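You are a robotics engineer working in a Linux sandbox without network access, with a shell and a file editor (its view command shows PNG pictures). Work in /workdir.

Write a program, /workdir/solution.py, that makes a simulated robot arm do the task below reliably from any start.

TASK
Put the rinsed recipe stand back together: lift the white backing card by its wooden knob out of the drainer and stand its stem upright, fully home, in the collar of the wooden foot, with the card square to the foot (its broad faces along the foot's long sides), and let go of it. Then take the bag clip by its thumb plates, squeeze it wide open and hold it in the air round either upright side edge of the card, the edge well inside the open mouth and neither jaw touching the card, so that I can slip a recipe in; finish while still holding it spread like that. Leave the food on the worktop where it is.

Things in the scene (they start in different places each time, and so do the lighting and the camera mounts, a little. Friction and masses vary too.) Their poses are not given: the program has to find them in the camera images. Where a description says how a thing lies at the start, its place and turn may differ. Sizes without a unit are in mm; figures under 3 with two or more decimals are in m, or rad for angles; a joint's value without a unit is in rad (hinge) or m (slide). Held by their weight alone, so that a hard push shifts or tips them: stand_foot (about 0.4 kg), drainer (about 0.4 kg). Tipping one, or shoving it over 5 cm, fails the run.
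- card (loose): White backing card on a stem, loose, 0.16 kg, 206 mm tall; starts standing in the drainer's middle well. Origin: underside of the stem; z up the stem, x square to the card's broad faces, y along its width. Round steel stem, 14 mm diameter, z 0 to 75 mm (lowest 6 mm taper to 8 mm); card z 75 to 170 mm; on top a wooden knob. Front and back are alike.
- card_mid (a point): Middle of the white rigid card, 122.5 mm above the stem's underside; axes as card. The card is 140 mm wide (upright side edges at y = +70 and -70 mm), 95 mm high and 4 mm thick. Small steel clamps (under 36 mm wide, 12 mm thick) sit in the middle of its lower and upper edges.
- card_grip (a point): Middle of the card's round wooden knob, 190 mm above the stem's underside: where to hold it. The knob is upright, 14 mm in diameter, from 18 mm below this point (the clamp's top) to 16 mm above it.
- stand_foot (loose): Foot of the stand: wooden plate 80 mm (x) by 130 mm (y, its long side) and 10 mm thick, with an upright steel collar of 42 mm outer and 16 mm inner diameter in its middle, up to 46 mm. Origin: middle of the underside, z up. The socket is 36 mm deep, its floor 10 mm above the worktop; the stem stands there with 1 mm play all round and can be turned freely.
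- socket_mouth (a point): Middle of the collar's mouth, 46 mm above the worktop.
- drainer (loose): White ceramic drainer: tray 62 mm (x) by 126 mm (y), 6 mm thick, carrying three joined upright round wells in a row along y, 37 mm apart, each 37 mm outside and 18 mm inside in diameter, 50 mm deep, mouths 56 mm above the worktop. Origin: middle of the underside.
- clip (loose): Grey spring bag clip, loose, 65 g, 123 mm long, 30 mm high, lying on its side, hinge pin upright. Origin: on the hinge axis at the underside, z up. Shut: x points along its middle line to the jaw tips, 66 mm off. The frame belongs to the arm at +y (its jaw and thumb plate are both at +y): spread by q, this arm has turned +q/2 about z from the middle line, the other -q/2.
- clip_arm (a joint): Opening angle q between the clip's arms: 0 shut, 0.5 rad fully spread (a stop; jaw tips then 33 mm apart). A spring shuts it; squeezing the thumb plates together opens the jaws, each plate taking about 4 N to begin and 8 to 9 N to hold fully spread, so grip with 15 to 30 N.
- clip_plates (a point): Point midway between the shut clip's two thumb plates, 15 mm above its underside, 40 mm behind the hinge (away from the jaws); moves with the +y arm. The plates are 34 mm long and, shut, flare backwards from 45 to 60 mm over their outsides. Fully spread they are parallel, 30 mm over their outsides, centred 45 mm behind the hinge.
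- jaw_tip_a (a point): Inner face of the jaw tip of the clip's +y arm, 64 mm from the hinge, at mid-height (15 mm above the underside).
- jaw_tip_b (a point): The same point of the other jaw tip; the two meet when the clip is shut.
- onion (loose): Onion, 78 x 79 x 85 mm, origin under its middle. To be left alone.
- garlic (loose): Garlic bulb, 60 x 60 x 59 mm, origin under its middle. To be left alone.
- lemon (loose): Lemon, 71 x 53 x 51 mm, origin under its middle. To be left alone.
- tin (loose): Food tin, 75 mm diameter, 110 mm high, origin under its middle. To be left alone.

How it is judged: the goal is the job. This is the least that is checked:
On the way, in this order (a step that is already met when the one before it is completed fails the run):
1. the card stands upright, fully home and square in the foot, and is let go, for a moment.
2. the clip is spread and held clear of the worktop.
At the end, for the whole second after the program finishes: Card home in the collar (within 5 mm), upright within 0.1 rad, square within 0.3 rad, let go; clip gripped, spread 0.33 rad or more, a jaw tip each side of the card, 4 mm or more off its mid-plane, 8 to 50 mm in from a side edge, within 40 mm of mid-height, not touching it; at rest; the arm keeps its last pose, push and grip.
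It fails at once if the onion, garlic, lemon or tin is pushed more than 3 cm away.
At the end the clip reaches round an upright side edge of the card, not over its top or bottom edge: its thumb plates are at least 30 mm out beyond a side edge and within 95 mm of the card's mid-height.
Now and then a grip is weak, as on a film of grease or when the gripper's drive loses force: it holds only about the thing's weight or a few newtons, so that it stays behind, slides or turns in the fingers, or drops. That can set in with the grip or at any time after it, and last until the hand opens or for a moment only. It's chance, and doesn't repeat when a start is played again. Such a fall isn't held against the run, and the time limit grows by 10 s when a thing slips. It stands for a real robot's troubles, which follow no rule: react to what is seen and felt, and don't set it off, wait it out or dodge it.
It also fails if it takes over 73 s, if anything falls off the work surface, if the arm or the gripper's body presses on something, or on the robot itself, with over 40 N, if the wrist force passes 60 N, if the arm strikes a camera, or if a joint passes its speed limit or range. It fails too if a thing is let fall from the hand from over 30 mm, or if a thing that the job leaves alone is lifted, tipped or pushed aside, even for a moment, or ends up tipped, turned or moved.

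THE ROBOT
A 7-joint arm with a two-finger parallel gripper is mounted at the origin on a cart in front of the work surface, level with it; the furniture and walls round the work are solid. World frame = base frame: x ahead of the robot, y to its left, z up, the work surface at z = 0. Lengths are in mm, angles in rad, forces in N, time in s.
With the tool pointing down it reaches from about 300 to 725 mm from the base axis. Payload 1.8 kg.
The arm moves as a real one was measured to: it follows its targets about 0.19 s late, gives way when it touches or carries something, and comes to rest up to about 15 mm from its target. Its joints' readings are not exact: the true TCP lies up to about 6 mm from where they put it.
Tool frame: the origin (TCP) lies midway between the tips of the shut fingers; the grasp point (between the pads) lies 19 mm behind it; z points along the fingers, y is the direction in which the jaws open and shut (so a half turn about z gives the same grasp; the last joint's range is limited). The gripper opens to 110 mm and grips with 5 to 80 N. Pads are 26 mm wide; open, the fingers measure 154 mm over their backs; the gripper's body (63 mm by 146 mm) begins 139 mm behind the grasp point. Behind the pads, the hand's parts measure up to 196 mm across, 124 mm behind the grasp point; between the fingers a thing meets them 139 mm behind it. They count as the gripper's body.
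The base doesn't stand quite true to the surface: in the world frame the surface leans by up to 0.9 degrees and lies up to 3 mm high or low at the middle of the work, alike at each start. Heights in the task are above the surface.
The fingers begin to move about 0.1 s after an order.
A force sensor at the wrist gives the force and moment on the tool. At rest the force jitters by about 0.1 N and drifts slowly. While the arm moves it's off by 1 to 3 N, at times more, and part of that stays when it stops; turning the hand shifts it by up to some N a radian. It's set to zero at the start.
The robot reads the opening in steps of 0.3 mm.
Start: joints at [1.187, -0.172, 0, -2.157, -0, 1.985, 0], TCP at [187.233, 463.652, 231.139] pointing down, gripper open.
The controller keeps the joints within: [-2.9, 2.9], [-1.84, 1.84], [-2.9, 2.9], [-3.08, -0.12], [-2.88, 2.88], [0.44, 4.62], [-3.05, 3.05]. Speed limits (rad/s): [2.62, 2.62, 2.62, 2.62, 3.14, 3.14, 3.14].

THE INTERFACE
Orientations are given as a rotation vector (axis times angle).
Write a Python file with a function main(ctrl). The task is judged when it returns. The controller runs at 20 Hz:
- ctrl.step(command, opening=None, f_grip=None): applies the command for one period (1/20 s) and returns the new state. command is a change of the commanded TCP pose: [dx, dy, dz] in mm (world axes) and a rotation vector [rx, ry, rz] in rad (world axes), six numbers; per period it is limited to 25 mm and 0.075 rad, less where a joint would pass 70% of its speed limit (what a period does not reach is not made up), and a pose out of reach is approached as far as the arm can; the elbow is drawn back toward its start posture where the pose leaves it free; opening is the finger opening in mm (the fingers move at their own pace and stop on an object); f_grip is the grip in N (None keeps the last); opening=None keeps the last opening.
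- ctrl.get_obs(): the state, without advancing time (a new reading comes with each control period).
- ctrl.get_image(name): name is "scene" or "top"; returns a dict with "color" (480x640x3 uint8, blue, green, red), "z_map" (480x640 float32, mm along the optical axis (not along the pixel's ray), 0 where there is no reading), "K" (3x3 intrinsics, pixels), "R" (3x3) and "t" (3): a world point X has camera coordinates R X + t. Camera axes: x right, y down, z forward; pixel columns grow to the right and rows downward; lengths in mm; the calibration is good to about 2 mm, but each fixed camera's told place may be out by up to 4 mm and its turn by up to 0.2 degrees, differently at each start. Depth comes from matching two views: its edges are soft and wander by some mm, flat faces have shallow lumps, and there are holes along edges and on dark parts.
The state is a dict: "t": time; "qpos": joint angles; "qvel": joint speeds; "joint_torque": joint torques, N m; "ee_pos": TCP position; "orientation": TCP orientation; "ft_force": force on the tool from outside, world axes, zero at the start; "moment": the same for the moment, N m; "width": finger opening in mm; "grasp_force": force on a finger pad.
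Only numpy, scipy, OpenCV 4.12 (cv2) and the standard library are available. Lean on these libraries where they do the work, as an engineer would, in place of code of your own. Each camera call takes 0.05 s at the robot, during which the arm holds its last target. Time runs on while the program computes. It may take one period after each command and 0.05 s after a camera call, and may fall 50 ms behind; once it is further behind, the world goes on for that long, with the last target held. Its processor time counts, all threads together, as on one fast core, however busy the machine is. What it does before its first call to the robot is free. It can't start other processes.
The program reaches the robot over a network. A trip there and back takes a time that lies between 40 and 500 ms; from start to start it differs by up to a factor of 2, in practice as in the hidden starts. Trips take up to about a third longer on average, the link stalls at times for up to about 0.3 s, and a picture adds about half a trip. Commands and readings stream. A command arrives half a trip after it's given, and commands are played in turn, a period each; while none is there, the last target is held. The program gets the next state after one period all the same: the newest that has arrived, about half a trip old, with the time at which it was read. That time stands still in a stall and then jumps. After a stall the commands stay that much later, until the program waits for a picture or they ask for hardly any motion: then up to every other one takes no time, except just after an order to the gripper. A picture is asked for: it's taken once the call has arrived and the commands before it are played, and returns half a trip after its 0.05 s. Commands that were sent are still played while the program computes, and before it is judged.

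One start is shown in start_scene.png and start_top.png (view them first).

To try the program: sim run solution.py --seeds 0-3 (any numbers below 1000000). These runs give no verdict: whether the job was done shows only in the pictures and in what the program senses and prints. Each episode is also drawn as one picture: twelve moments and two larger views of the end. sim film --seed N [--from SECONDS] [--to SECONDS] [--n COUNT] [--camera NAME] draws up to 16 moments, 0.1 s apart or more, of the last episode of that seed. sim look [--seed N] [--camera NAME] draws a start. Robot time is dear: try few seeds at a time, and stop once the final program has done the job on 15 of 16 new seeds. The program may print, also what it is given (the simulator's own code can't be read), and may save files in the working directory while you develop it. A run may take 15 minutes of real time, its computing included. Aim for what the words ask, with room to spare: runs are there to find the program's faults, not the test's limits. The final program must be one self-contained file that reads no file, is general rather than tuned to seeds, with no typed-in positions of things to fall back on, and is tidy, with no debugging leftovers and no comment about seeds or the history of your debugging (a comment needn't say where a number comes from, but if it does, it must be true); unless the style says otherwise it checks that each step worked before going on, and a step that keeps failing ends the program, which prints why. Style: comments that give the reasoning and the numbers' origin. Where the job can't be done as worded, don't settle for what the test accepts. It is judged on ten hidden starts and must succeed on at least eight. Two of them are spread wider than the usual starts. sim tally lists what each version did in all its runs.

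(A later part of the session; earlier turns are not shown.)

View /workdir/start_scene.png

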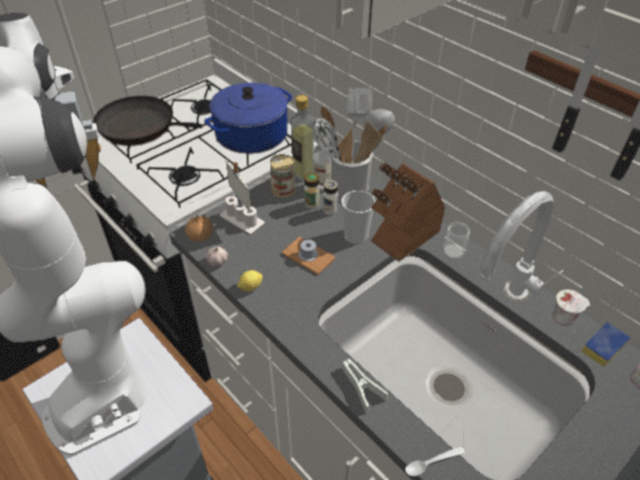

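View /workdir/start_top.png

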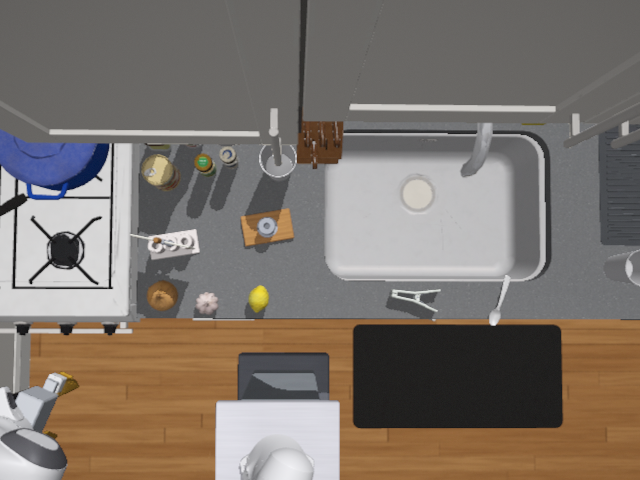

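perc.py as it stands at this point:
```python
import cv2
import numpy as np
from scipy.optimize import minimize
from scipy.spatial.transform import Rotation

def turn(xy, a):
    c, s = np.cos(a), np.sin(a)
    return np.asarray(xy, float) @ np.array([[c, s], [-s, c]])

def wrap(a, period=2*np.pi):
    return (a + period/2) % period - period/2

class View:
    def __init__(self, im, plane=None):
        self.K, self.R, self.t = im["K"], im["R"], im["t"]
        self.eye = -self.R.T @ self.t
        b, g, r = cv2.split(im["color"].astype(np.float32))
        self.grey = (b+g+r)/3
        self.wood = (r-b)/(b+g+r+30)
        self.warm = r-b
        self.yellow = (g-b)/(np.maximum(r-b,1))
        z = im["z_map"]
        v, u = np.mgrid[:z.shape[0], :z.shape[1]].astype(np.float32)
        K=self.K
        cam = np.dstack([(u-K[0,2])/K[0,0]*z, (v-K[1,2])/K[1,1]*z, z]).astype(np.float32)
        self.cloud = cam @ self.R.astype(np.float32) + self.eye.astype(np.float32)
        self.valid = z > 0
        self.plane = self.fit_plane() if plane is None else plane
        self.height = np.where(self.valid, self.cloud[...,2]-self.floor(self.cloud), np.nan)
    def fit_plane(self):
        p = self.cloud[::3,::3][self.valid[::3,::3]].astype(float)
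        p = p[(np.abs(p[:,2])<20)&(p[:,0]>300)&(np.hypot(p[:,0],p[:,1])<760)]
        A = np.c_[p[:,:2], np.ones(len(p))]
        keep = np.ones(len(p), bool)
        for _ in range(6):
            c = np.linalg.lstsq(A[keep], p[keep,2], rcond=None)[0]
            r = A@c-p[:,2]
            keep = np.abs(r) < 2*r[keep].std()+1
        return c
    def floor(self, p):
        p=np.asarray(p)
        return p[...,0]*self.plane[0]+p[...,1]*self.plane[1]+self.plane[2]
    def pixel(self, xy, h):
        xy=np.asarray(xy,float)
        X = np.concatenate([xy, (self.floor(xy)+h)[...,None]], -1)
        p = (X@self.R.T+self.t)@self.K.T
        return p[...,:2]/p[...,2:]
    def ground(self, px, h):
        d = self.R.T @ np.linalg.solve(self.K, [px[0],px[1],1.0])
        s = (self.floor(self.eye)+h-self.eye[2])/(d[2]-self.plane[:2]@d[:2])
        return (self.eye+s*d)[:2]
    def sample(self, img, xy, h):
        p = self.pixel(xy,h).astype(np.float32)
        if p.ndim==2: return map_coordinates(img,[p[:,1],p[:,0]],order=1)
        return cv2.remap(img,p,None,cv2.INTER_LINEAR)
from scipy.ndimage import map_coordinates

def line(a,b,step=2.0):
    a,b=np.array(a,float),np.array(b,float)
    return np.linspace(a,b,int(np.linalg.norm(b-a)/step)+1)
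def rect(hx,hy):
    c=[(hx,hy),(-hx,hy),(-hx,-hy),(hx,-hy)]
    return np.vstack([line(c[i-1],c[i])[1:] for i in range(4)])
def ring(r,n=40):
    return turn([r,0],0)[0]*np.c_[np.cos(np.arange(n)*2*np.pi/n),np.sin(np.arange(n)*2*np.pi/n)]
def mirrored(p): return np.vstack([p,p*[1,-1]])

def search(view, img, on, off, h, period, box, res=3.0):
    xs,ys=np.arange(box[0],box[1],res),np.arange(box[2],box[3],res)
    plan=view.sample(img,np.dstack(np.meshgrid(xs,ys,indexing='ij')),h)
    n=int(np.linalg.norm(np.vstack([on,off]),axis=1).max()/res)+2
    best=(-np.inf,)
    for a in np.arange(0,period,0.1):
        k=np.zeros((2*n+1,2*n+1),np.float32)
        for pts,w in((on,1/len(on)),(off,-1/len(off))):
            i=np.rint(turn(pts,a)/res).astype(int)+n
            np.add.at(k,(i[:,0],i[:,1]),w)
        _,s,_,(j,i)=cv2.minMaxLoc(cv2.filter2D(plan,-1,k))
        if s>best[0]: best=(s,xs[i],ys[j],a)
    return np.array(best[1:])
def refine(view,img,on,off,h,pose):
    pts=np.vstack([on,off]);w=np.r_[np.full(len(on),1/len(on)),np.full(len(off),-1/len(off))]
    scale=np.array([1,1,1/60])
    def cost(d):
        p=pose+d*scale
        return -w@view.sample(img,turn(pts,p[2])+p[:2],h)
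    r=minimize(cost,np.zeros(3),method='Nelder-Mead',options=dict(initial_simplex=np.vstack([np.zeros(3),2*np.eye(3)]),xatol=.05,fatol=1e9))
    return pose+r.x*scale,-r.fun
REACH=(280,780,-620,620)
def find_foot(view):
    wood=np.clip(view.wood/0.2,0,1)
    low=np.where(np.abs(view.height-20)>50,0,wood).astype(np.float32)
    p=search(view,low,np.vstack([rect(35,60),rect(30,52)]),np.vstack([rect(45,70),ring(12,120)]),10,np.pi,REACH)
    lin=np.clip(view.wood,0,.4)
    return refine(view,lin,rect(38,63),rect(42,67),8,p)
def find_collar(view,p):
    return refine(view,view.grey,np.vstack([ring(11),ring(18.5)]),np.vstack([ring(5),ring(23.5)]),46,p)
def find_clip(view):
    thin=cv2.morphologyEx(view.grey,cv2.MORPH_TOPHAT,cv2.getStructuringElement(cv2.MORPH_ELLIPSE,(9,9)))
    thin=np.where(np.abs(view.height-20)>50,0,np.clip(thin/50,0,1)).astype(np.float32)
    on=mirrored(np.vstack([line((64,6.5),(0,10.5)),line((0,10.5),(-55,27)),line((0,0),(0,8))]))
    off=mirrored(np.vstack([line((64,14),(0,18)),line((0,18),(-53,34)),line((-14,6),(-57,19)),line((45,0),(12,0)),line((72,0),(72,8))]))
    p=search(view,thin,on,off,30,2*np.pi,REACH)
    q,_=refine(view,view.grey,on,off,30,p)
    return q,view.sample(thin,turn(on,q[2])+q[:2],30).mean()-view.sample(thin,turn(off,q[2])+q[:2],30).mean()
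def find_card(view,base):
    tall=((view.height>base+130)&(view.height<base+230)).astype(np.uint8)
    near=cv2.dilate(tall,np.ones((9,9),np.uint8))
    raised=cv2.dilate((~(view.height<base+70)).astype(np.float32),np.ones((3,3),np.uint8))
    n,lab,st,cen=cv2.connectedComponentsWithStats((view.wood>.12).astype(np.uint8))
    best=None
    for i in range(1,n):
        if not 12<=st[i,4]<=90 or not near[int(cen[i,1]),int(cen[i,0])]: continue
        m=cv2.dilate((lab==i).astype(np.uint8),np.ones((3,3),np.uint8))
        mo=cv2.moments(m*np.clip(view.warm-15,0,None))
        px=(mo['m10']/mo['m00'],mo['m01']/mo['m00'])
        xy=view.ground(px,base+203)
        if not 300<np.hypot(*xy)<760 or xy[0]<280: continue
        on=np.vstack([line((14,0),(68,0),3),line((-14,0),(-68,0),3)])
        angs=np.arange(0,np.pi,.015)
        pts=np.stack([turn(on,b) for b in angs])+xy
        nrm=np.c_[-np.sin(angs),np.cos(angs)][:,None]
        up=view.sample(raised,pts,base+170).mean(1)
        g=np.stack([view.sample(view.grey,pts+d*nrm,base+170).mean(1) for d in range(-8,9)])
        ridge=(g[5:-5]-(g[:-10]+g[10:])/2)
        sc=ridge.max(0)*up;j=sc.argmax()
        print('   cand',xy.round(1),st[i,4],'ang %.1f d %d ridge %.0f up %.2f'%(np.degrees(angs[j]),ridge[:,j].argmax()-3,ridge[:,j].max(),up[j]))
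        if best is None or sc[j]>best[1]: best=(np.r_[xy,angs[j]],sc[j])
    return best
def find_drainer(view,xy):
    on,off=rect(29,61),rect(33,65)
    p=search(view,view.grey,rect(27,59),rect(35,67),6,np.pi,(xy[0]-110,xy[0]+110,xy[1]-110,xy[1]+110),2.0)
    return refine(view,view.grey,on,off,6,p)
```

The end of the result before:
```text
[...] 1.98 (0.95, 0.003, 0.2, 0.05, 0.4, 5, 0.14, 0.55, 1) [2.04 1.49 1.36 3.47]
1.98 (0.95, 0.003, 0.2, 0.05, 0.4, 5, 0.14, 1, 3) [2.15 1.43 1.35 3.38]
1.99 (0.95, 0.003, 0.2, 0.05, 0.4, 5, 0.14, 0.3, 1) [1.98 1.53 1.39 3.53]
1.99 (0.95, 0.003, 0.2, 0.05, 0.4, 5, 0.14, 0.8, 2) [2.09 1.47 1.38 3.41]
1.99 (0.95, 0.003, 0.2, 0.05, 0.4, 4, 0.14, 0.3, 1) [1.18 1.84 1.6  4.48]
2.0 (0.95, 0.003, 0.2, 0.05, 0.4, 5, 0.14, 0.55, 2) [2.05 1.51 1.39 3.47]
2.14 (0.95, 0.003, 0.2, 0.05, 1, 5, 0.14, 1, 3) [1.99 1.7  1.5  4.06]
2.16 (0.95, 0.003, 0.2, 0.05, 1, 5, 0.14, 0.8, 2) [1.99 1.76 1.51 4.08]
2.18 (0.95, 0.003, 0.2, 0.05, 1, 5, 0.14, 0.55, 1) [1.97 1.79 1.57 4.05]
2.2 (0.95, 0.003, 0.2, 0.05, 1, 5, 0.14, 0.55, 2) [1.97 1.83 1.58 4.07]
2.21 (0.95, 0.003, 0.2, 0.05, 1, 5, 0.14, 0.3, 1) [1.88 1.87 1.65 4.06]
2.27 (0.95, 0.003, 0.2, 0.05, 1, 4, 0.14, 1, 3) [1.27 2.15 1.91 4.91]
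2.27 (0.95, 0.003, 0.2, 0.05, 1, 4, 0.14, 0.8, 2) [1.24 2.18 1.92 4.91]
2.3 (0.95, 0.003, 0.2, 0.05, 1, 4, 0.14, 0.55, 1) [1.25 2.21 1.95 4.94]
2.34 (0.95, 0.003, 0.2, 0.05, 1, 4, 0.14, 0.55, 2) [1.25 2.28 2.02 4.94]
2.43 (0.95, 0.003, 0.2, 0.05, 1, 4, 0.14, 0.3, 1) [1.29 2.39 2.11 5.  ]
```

```bash
cd /workdir; cat > p_vision.py <<'E'
from collections import deque

import cv2
import numpy as np
from scipy.ndimage import map_coordinates
from scipy.optimize import minimize
from scipy.spatial.transform import Rotation

DT = 0.05                       # control period
UP = np.array([0.0, 0.0, 1.0])

# Sizes from the task description, mm.
WELL_FLOOR, WELL_MOUTH = 6.0, 56.0
SOCKET_FLOOR, SOCKET_MOUTH = 10.0, 46.0
CARD_MID, CARD_TOP, CARD_HALF_WIDTH = 122.5, 170.0, 70.0
KNOB_BOTTOM, KNOB_TOP, KNOB_DIAMETER = 172.0, 206.0, 14.0
CLIP_HEIGHT, CLIP_JAW, CLIP_SPREAD_WIDTH = 30.0, 64.0, 30.0

# Things are looked for in this box (x0, x1, y0, y1): the arm's reach ahead of its cart.
REACH = (280, 780, -620, 620)


class Failed(Exception):
    """A step that cannot be put right; the message says why."""


def turn(xy, angle):
    c, s = np.cos(angle), np.sin(angle)
    return np.asarray(xy, float) @ np.array([[c, s], [-s, c]])


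def wrap(angle, period=2 * np.pi):
    return (angle + period / 2) % period - period / 2


def line(a, b, step=2.0):
    return np.linspace(a, b, int(np.linalg.norm(np.subtract(b, a)) / step) + 1)


def rectangle(hx, hy):
    corners = [(hx, hy), (-hx, hy), (-hx, -hy), (hx, -hy)]
    return np.vstack([line(corners[i - 1], corners[i])[1:] for i in range(4)])


def circle(radius, n):
    a = np.arange(n) * 2 * np.pi / n
    return radius * np.c_[np.cos(a), np.sin(a)]


def mirrored(*lines):
    points = np.vstack(lines)
    return np.vstack([points, points * [1, -1]])


# ---------------------------------------------------------------- seeing

class Worktop:
    """The worktop's plane, z = a x + b y + c."""

    def __init__(self, coefficients):
        self.abc = np.asarray(coefficients, float)
        normal = np.r_[-self.abc[:2], 1.0]
        self.normal = normal / np.linalg.norm(normal)

    @classmethod
    def fit(cls, points):
        p = points[(np.abs(points[:, 2]) < 20) & (points[:, 0] > 300)
                   & (np.hypot(points[:, 0], points[:, 1]) < 760)].astype(float)
        rows = np.c_[p[:, :2], np.ones(len(p))]
        keep = np.ones(len(p), bool)
        for _ in range(6):
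            abc = np.linalg.lstsq(rows[keep], p[keep, 2], rcond=None)[0]
            miss = rows @ abc - p[:, 2]
            keep = np.abs(miss) < 2 * miss[keep].std() + 1
        return cls(abc)

    def z(self, p):
        return p[..., 0] * self.abc[0] + p[..., 1] * self.abc[1] + self.abc[2]

    def height(self, p):
        return p[..., 2] - self.z(p)

    def point(self, xy, height):
        """The world point `height` above the place xy, square to the worktop."""
        xy = np.asarray(xy, float)
        return (np.concatenate([xy, self.z(xy)[..., None]], -1)
                + np.asarray(height)[..., None] * self.normal)

    def place(self, p):
        """The place on the worktop below the world point p."""
        return (p - self.height(p) * self.normal)[:2]

    def pointing_down(self, yaw):
        """Tool square to the worktop, its x axis at `yaw`."""
        lean = Rotation.from_rotvec(np.cross(UP, self.normal))
        return lean * Rotation.from_euler("xz", [np.pi, yaw])


class View:
    """One picture."""

    def __init__(self, image, worktop=None):
        self.K, self.R, self.t = image["K"], image["R"], image["t"]
        self.eye = -self.R.T @ self.t
        blue, green, red = cv2.split(image["color"].astype(np.float32))
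        self.grey = (blue + green + red) / 3
        self.warm = red - blue
        self.wood = self.warm / (3 * self.grey + 30)
        depth = image["z_map"]
        v, u = np.indices(depth.shape, np.float32)
        rays = np.dstack([u, v, np.ones_like(u)]) @ (np.linalg.inv(self.K).T @ self.R).astype(np.float32)
        self.cloud = rays * np.where(depth > 0, depth, np.nan)[..., None] + self.eye.astype(np.float32)
        self.worktop = worktop or Worktop.fit(self.cloud[::3, ::3].reshape(-1, 3))
        self.height = self.worktop.height(self.cloud)

    def project(self, points):
        p = (points @ self.R.T + self.t) @ self.K.T
        return p[..., :2] / p[..., 2:]

    def place(self, pixel, height):
        ray = self.R.T @ np.linalg.solve(self.K, [pixel[0], pixel[1], 1.0])
        along = (height - self.worktop.height(self.eye)) / (ray[2] - self.worktop.abc[:2] @ ray[:2])
        return self.worktop.place(self.eye + along * ray)

    def at(self, image, points):
        p = self.project(points)
        return map_coordinates(image, [p[..., 1], p[..., 0]], order=1)

    def sample(self, image, xy, height):
        return self.at(image, self.worktop.point(xy, height))

    def contrast(self, image, on, off, height, pose):
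        values = self.sample(image, turn(np.vstack([on, off]), pose[2]) + pose[:2], height)
        return values[:len(on)].mean() - values[len(on):].mean()

    def search(self, image, on, off, height, period, box=REACH, cell=3.0):
        xs, ys = np.arange(box[0], box[1], cell), np.arange(box[2], box[3], cell)
        plan = self.sample(image, np.dstack(np.meshgrid(xs, ys, indexing="ij")), height)
        n = int(np.linalg.norm(np.vstack([on, off]), axis=1).max() / cell) + 2
        best = (-np.inf,)
        for yaw in np.arange(0, period, 0.1):
            kernel = np.zeros((2 * n + 1, 2 * n + 1), np.float32)
            for points, weight in ((on, 1 / len(on)), (off, -1 / len(off))):
                cells = np.rint(turn(points, yaw) / cell).astype(int) + n
                np.add.at(kernel, tuple(cells.T), weight)
            _, score, _, (j, i) = cv2.minMaxLoc(cv2.filter2D(plan, -1, kernel))
            best = max(best, (score, xs[i], ys[j], yaw))
        return np.array(best[1:]), best[0]

    def refine(self, image, on, off, height, pose):
        scale = np.array([1, 1, 1 / 60])
        result = minimize(lambda d: -self.contrast(image, on, off, height, pose + d * scale),
                          np.zeros(3), method="Nelder-Mead",
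                          options=dict(initial_simplex=np.vstack([np.zeros(3), 2 * np.eye(3)]),
                                       xatol=0.05, fatol=np.inf))
        return pose + result.x * scale

    def near_worktop(self, image):
        return np.where(np.abs(self.height - 20) > 50, 0, image).astype(np.float32)


def around(xy, half):
    return xy[0] - half, xy[0] + half, xy[1] - half, xy[1] + half


def find_foot(view, box=REACH):
    wood = view.near_worktop(np.clip(view.wood / 0.2, 0, 1))
    pose, score = view.search(wood, np.vstack([rectangle(35, 60), rectangle(30, 52)]),
                              np.vstack([rectangle(45, 70), circle(12, 120)]), 10, np.pi, box)
    if score < 0.45:
        return None
    return view.refine(np.clip(view.wood, 0, 0.4), rectangle(38, 63), rectangle(42, 67), 6, pose)


def find_drainer(view, near):
    pose, _ = view.search(view.grey, rectangle(27, 59), rectangle(35, 67), WELL_FLOOR, np.pi, around(near, 100), 2.0)
    return view.refine(view.grey, rectangle(29, 61), rectangle(33, 65), WELL_FLOOR, pose)


CLIP_ON = mirrored(line((64, 6.5), (0, 10.5)), line((0, 10.5), (-55, 27)), line((0, 0), (0, 8)))
CLIP_OFF = mirrored(line((64, 14), (0, 18)), line((0, 18), (-53, 34)), line((-14, 6), (-57, 19)),
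                    line((45, 0), (12, 0)), line((72, 0), (72, 8)))


def thin_bright(view):
    thin = cv2.morphologyEx(view.grey, cv2.MORPH_TOPHAT, cv2.getStructuringElement(cv2.MORPH_ELLIPSE, (9, 9)))
    return np.clip(thin / 50, 0, 1)


def find_clip(view, box=REACH):
    thin = view.near_worktop(thin_bright(view))
    pose, _ = view.search(thin, CLIP_ON, CLIP_OFF, CLIP_HEIGHT, 2 * np.pi, box)
    pose = view.refine(view.grey, CLIP_ON, CLIP_OFF, CLIP_HEIGHT, pose)
    return pose if view.contrast(thin, CLIP_ON, CLIP_OFF, CLIP_HEIGHT, pose) > 0.5 else None


def find_standing_card(view, base):
    tall = (view.height > base + 130) & (view.height < base + 230)
    near_tall = cv2.dilate(tall.astype(np.uint8), np.ones((9, 9), np.uint8))
    raised = cv2.dilate((~(view.height < base + 70)).astype(np.float32), np.ones((3, 3), np.uint8))
    edge = np.vstack([line((14, 0), (68, 0), 3), line((-14, 0), (-68, 0), 3)])
    yaws = np.arange(0, np.pi, 0.015)
    edges = np.stack([turn(edge, yaw) for yaw in yaws])
    across = np.c_[-np.sin(yaws), np.cos(yaws)][:, None]
    count, labels, stats, centres = cv2.connectedComponentsWithStats((view.wood > 0.12).astype(np.uint8))
    best, best_score = None, 15.0
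    for i in range(1, count):
        if not (12 <= stats[i, cv2.CC_STAT_AREA] <= 90 and near_tall[int(centres[i, 1]), int(centres[i, 0])]):
            continue
        blob = cv2.dilate((labels == i).astype(np.uint8), np.ones((3, 3), np.uint8))
        m = cv2.moments(blob * np.clip(view.warm - 15, 0, None))
        xy = view.place((m["m10"] / m["m00"], m["m01"] / m["m00"]), base + KNOB_TOP - 3)
        if xy[0] < REACH[0] or np.linalg.norm(xy) > 760:
            continue
        profile = np.stack([view.sample(view.grey, xy + edges + d * across, base + CARD_TOP).mean(1)
                            for d in range(-8, 9)])
        ridge = (profile[5:-5] - (profile[:-10] + profile[10:]) / 2).max(0)
        score = ridge * view.sample(raised, xy + edges, base + CARD_TOP).mean(1)
        if score.max() > best_score:
            best, best_score = np.r_[xy, yaws[score.argmax()]], score.max()
    return best

E
cat > p_arm.py <<'E'

# ---------------------------------------------------------------- moving

# Link table (a, d, alpha) of the arm; with it the joint readings give the reported TCP exactly.
LINKS = [(0, 333, 0), (0, 0, -np.pi / 2), (0, 316, np.pi / 2), (82.5, 0, np.pi / 2),
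         (-82.5, 384, -np.pi / 2), (0, 0, np.pi / 2), (88, 0, np.pi / 2)]
FLANGE, TCP = 107.0, 348.3
JOINT_STIFFNESS = np.array([40, 30, 50, 25, 35, 25, 10.0])
FLANGE_STIFFNESS = np.array([400e-6] * 3 + [15.0] * 3)
FRICTION = np.array([0.35, 0.95, 0.35, 0.8, 0.85, 0.76, 0.36])
TORQUE_BIAS = np.array([0, -0.2, 0, 0.12, 0, -0.28, 0.08])
LAG = 5


def jacobians(q):
    frame, origins, axes = np.eye(4), [], []
    for (a, d, alpha), angle in zip(LINKS, q):
        ca, sa, c, s = np.cos(alpha), np.sin(alpha), np.cos(angle), np.sin(angle)
        frame = frame @ np.array([[c, -s, 0, a], [s * ca, c * ca, -sa, -sa * d],
                                  [s * sa, c * sa, ca, ca * d], [0, 0, 0, 1]])
        origins.append(frame[:3, 3])
        axes.append(frame[:3, 2])
    origins, axes = np.array(origins), np.array(axes)
    return [np.c_[np.cross(axes, origins[-1] + reach * axes[-1] - origins), axes].T for reach in (TCP, FLANGE)]


def between(a, b):
    """Shift and turn from pose a to pose b."""
    return np.r_[b[0] - a[0], (b[1] * a[1].inv()).as_rotvec()]


def shifted(pose, change):
    return pose[0] + change[:3], Rotation.from_rotvec(change[3:]) * pose[1]


class Arm:
    def __init__(self, ctrl):
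        self.ctrl = ctrl
        self.state = ctrl.get_obs()
        self.commanded = self.pose
        self.path = deque([self.pose] * (LAG + 2), LAG + 2)
        self.integral = np.zeros(7)
        self.forces = deque([self.state["ft_force"]], 8)
        self.load = 0.0
        self.watch = None
        self.grip_order = {}

    @property
    def pose(self):
        return np.array(self.state["ee_pos"]), Rotation.from_rotvec(self.state["orientation"])

    @property
    def goal(self):
        return self.path[-1]

    @property
    def width(self):
        return self.state["width"]

    def force(self, periods=2):
        return np.mean(list(self.forces)[-periods:], axis=0)

    def grip(self, opening, force):
        self.grip_order = dict(opening=opening, f_grip=force)

    def send(self, change):
        self.state = self.ctrl.step(change, **self.grip_order)
        self.grip_order = {}
        self.forces.append(self.state["ft_force"])
        if self.watch:
            self.watch()

    def step(self, goal, give_at=None):
        self.path.append(goal)
        pose = self.pose
        if give_at is not None:
            off = (pose[0] + pose[1].apply([0, 0, give_at])) - (self.path[1][0] + self.path[1][1].apply([0, 0, give_at]))
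            off[2] = 0
            self.path = deque([(p + 0.3 * off, r) for p, r in self.path], LAG + 2)
        jac, flange = jacobians(self.state["qpos"])
        inverse = np.linalg.pinv(jac)
        error = between(pose, self.path[1]) + 0.14 * (between(self.path[0], self.path[1]) / DT - jac @ self.state["qvel"])
        if give_at is not None:
            error[:2] = -np.cross(error[3:], pose[1].apply([0, 0, give_at]))[:2]
        error = inverse @ error
        speed = inverse @ between(self.path[-2], self.path[-1]) / DT
        self.integral = np.clip(self.integral + 0.4 * DT * np.clip(error, -0.004, 0.004), -0.01, 0.01)
        torque = FRICTION * np.clip((0.2 * speed + error) / 0.003, -1, 1) + TORQUE_BIAS + jac[2] * self.load / 1000
        stiffness = np.diag(JOINT_STIFFNESS) + flange.T @ (FLANGE_STIFFNESS[:, None] * flange)
        target = shifted(self.goal, jac @ (np.linalg.solve(stiffness, torque) + self.integral))
        change = between(self.commanded, target)
        change /= max(1, np.linalg.norm(change[:3]) / 24, np.linalg.norm(change[3:]) / 0.072,
                      np.abs(inverse @ change).max() / 0.08)
        self.commanded = shifted(self.commanded, change)
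        self.send(change)

    def move(self, position, rotation=None, speed=250.0, give_at=None):
        start = self.goal
        change = between(start, (position, start[1] if rotation is None else rotation))
        distance, angle = np.linalg.norm(change[:3]), np.linalg.norm(change[3:])
        n = int(max(distance / speed, angle / 0.8, np.sqrt(distance / 150), np.sqrt(angle), 0.2) / DT)
        u = np.arange(n + 1) / n
        for share in np.diff(u * u * (3 - 2 * u)):
            self.step(shifted(self.goal, share * change), give_at)

    def hold(self, seconds, give_at=None):
        for _ in range(round(seconds / DT)):
            self.step(self.goal, give_at)

    def miss(self, lever=0.0):
        tool = [0, 0, lever]
        return self.pose[0] + self.pose[1].apply(tool) - self.goal[0] - self.goal[1].apply(tool)

    def settle(self, tolerance=1.5, lever=0.0, longest=1.2):
        good = 0
        for _ in range(round(longest / DT)):
            self.step(self.goal)
            good = good + 1 if np.linalg.norm(self.miss(lever)) < tolerance else 0
            if good >= 3:
                return True
        return False

    def accept_height(self):
        drop = (self.pose[0][2] - self.goal[0][2]) * UP
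        self.path = deque([(self.goal[0] + drop, self.goal[1])] * (LAG + 2), LAG + 2)

    def picture(self, name):
        image = self.ctrl.get_image(name)
        self.state = self.ctrl.get_obs()
        return image

E
cat > p_job.py <<'E'

# ---------------------------------------------------------------- the job

def say(arm,*a): print('%.1f'%arm.state['t'],*[np.round(x,2) if isinstance(x,(np.ndarray,float)) else x for x in a])

def main(ctrl):
    arm = Arm(ctrl)
    top = View(arm.picture('top')); scene = View(arm.picture('scene'))
    abc=(top.worktop.abc+scene.worktop.abc)/2
    W=Worktop(abc); z=W.z(np.array([520,0.])); abc[2]+=np.clip(z,-3,3)-z; W=Worktop(abc)
    foot=find_foot(top); card=find_standing_card(top,WELL_FLOOR); dr=find_drainer(top,card); clip=find_clip(top)
    say(arm,'foot',foot,'card',card,'dr',dr,'clip',clip,'plane',abc*[57,57,1])
    yaw=card[2]; R=W.pointing_down(yaw)
    arm.grip(56,40)
    arm.move(W.point(card[:2],240),R); arm.settle(3)
    arm.move(W.point(card[:2],179),speed=80); arm.settle(1.2); arm.hold(.2)
    f0=arm.force(4); say(arm,'at knob',arm.miss(),f0)
    arm.picture('scene')
    p0=arm.pose
    arm.grip(0,50); arm.hold(.9,give_at=173)
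    say(arm,'gripped',arm.width,arm.state['grasp_force'],between(p0,arm.pose),arm.force(4)-f0)
    L=W.height(arm.pose[0])-WELL_FLOOR
    arm.load=1.6
    tip=lambda:arm.pose[0]+arm.pose[1].apply([0,0,L])
    arm.move(arm.goal[0]+25*W.normal,speed=60,give_at=L); arm.hold(.3,give_at=L)
    t0=W.place(tip()); say(arm,'in well',t0-card[:2],arm.force(4)-f0)
    off=t0-card[:2]
    arm.move(W.point(t0,L+72),speed=100); arm.hold(.2)
    say(arm,'lifted',arm.width,arm.force(4)-f0)
    tgt=foot[:2]+off
    arm.move(W.point(tgt,L+72),speed=200)
    arm.move(W.point(tgt,L+54)); arm.settle(1.2,L)
    arm.picture('scene')
    say(arm,'hover',arm.miss(L),arm.force(4)-f0)
    pts=np.vstack([[0,0],circle(6,6),circle(11.5,12)])
    for d in pts:
        if d.any():
            arm.move(W.point(tgt+d,L+51)); arm.settle(1.2,L,.8)
        f1=arm.force(4)
        while True:
            h=W.height(tip())
            arm.step((arm.goal[0]-1.2*W.normal,arm.goal[1]),give_at=L if h<45 else None)
            if arm.force()[2]-f1[2]>5 or W.height(arm.goal[0])<L-15: break
        arm.hold(.1,L); h=W.height(tip()); say(arm,'stop',d,h,W.place(tip())-tgt,arm.force()-f1)
        arm.accept_height()
        if h<20: break
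        arm.picture('scene')
        arm.move(arm.goal[0]+5*UP)
    else: return
    dy=wrap(foot[2]+np.pi/2-yaw,np.pi); yaw+=dy
    arm.move(arm.goal[0],W.pointing_down(yaw),give_at=L); arm.hold(.4,L)
    say(arm,'turned',dy,W.place(tip())-foot[:2],arm.force()-f1)
    rel=W.place(arm.pose[0]); arm.load=0
    arm.grip(56,40); arm.hold(.5)
    arm.move(arm.goal[0]+55*UP,speed=120)
    g=clip[:2]+turn([-43,0],clip[2]); Rc=W.pointing_down(clip[2])
    arm.grip(84,25)
    arm.move(W.point(g,235),Rc,speed=300)
    top=View(arm.picture('top'),top.worktop); c2=find_standing_card(top,SOCKET_FLOOR); f2=find_foot(top,around(foot,90)); d2=find_drainer(top,dr)
    say(arm,'card',c2,'foot',f2,'moved',f2-foot,'dr moved',d2-dr,'rel-cam',rel-c2[:2])
    arm.move(W.point(g,45)); arm.settle(2); arm.move(W.point(g,16),speed=60); arm.hold(.3); f1=arm.force(4)
    while arm.force()[2]-f1[2]<3 and W.height(arm.goal[0])>-15: arm.step((arm.goal[0]-1.0*UP,arm.goal[1]))
    hz=W.height(arm.pose[0]); say(arm,'touch',hz)
    arm.accept_height(); arm.move(W.point(g,hz+3)); arm.settle(1.5)
    arm.picture('scene')
    for w in np.linspace(66,20,16): arm.grip(w,25); arm.hold(DT)
    arm.hold(.5); say(arm,'clip',arm.width,arm.state['grasp_force'])
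    arm.load=.65
    H=SOCKET_FLOOR+CARD_MID-12+hz
    arm.move(W.point(g,H),speed=150); arm.picture('top');arm.picture('scene')
    cy=c2[2]; u=turn([1,0],cy); n=turn([0,1],cy)
    c=c2[:2]+n*((rel-c2[:2])@n)
    arm.move(W.point(c-u*(70+105+30),H),W.pointing_down(cy),speed=200); arm.settle(2); arm.picture('top');arm.picture('scene')
    arm.move(W.point(c-u*(70+105-28),H),speed=60); arm.settle(1.5); arm.picture('top');arm.picture('scene')
    say(arm,'end',arm.width,arm.miss())
E
cat > wrap.txt <<'E'

_main=main
def main(ctrl):
    import pickle,traceback,os
    class P:
        L=[];I=[]
        def step(s,c,**k):
            o=ctrl.step(c,**k);s.L.append((np.array(c),k,o));return o
        def get_obs(s): return ctrl.get_obs()
        def get_image(s,n):
            im=ctrl.get_image(n);s.I.append((n,im,ctrl.get_obs()));return im
    p=P()
    try: _main(p)
    except Exception: traceback.print_exc(file=__import__('sys').stdout)
    finally: pickle.dump((p.L,p.I),open('/workdir/logs/new_%d.pkl'%os.getpid(),'wb'))
E
mkdir -p logs; cat > go.sh <<'E'
#!/bin/bash
# go.sh seeds... : build, run with logging
cat p_vision.py p_arm.py p_job.py > solution.py; cat solution.py ${EXTRA:-/dev/null} wrap.txt > dev.py
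for s in "$@"; do sed "s#logs/new_%d.pkl'%os.getpid()#logs/s$s.pkl'#" dev.py > /tmp/dev_$s.py; cp /tmp/dev_$s.py dev_$s.py; done
printf '%s\n' "$@" | xargs -P 3 -I{} sh -c 'sim run dev_{}.py --seeds {} > logs/s{}.txt 2>&1; rm dev_{}.py'
for s in "$@"; do cat logs/s$s.txt; done
E
chmod +x go.sh; time ./go.sh 0 1
```

```text
seed 0: ran (22.01 s, 0.41 s of it while the program computed)
  peaks (forces smoothed over 0.04 s; joint_speed as a share of its limit): {'wrist_N': 6.06, 'joint_speed': 0.42}
  printed:
    0.2 foot [530.49 248.54   2.85] card [569.06  55.9    2.04] dr [5.7252e+02 5.4880e+01 1.2000e-01] clip [ 406.2  -219.76    1.65] plane [-0.53 -0.12  7.82]
    4.9 at knob [-0.48  0.29 -1.1 ] [-4.04 -0.9   0.02]
    5.9 gripped 10.51 49.95 [-0.12  0.02  0.45  0.   -0.   -0.  ] [ 0.57 -0.11 -0.5 ]
    6.6 in well [-0.77  0.93] [-0.24 -0.12 -1.23]
    7.3 lifted 10.51 [ 0.23  0.14 -1.17]
    9.6 hover [-0.32 -0.56 -0.79] [ 0.16  0.11 -1.51]
    10.6 stop [0. 0.] 43.04 [ 1.72 -0.2 ] [-1.12 -0.36  6.81]
    12.7 stop [6. 0.] 43.76 [ 7.53 -0.53] [-0.36  0.13  3.93]
    16.2 stop [3.  5.2] 7.61 [1.47 3.28] [-0.83  0.25  3.93]
    17.5 turned -0.76 [0.27 3.68] [ 4.13  1.16 -0.58]
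    Traceback (most recent call last):
      File "/workdir/dev_0.py", line 441, in main
        try: _main(p)
             ~~~~~^^^
      File "/workdir/dev_0.py", line 413, in main
        say(arm,'card',c2,'foot',f2,'moved',f2-foot,'dr moved',d2-dr,'rel-cam',rel-c2[:2])
                                                                                   ~~^^^^
    TypeError: 'NoneType' object is not subscriptable
seed 0 drawn, picture: /workdir/pics/film_23_0.png
1 run
seed 1: ran (28.66 s, 0.4 s of it while the program computed)
  peaks (forces smoothed over 0.04 s; joint_speed as a share of its limit): {'wrist_N': 6.76, 'joint_speed': 0.33}
  printed:
    0.3 foot [5.916e+02 3.772e+01 2.700e-01] card [554.76 220.33   1.3 ] dr [558.36 219.92   3.04] clip [ 418.12 -231.64    1.33] plane [-0.43 -0.11  5.43]
    5.1 at knob [-0.29 -1.06 -1.29] [0.28 0.31 0.1 ]
    6.2 gripped 10.51 49.82 [ 2.   -1.52  0.99  0.   -0.   -0.  ] [ 0.05  0.12 -0.43]
    6.9 in well [ 1.7  -3.45] [ 0.05 -0.09 -1.52]
    7.6 lifted 10.51 [ 0.09 -0.25 -1.27]
    10.1 hover [-0.35 -0.09 -1.07] [ 0.02  0.11 -1.7 ]
    12.5 stop [0. 0.] 11.91 [ 5.66 -1.38] [-1.03 -0.37  7.26]
    13.6 turned 0.54 [ 6.34 -7.27] [0.4  1.22 1.42]
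    16.4 card [579.43  32.83   1.83] foot [5.9164e+02 3.7720e+01 2.7000e-01] moved [ 0.04  0.   -0.  ] dr moved [-8.4   2.23  0.  ] rel-cam [18.35 -2.51]
    19.9 touch 3.31
    21.8 clip 28.62 24.33
    27.3 end 28.62 [-0.43 -0.39 -0.4 ]
seed 1 drawn, picture: /workdir/pics/film_22_1.png
1 run

real	1m6.316s
user	0m0.083s
sys	0m0.063s
```

View /workdir/pics/film_22_1.png

```bash
cd /workdir; cat > im.py <<'E'
import pickle,sys,cv2,numpy as np
ims=[]
for s in sys.argv[1:]:
    L,I=pickle.load(open('logs/s%s.pkl'%s,'rb'))
    for n,im,o in I[2:]:
        p=im['K']@(im['R']@np.r_[o['ee_pos'][:2],max(o['ee_pos'][2]-90,30)]+im['t']);p=p[:2]/p[2]
        c=cv2.resize(cv2.getRectSubPix(im['color'],(180,150) if n=='scene' else (240,200),tuple(p)),(480,400),interpolation=cv2.INTER_CUBIC)
        cv2.putText(c,'%s %s %.1f'%(s,n,o['t']),(5,20),0,.6,(0,255,255));ims.append(c)
while len(ims)%4: ims.append(ims[0]*0)
cv2.imwrite('m.png',np.vstack([np.hstack(ims[i:i+4]) for i in range(0,len(ims),4)]))
E
python3 im.py 0 1
```

View /workdir/m.png

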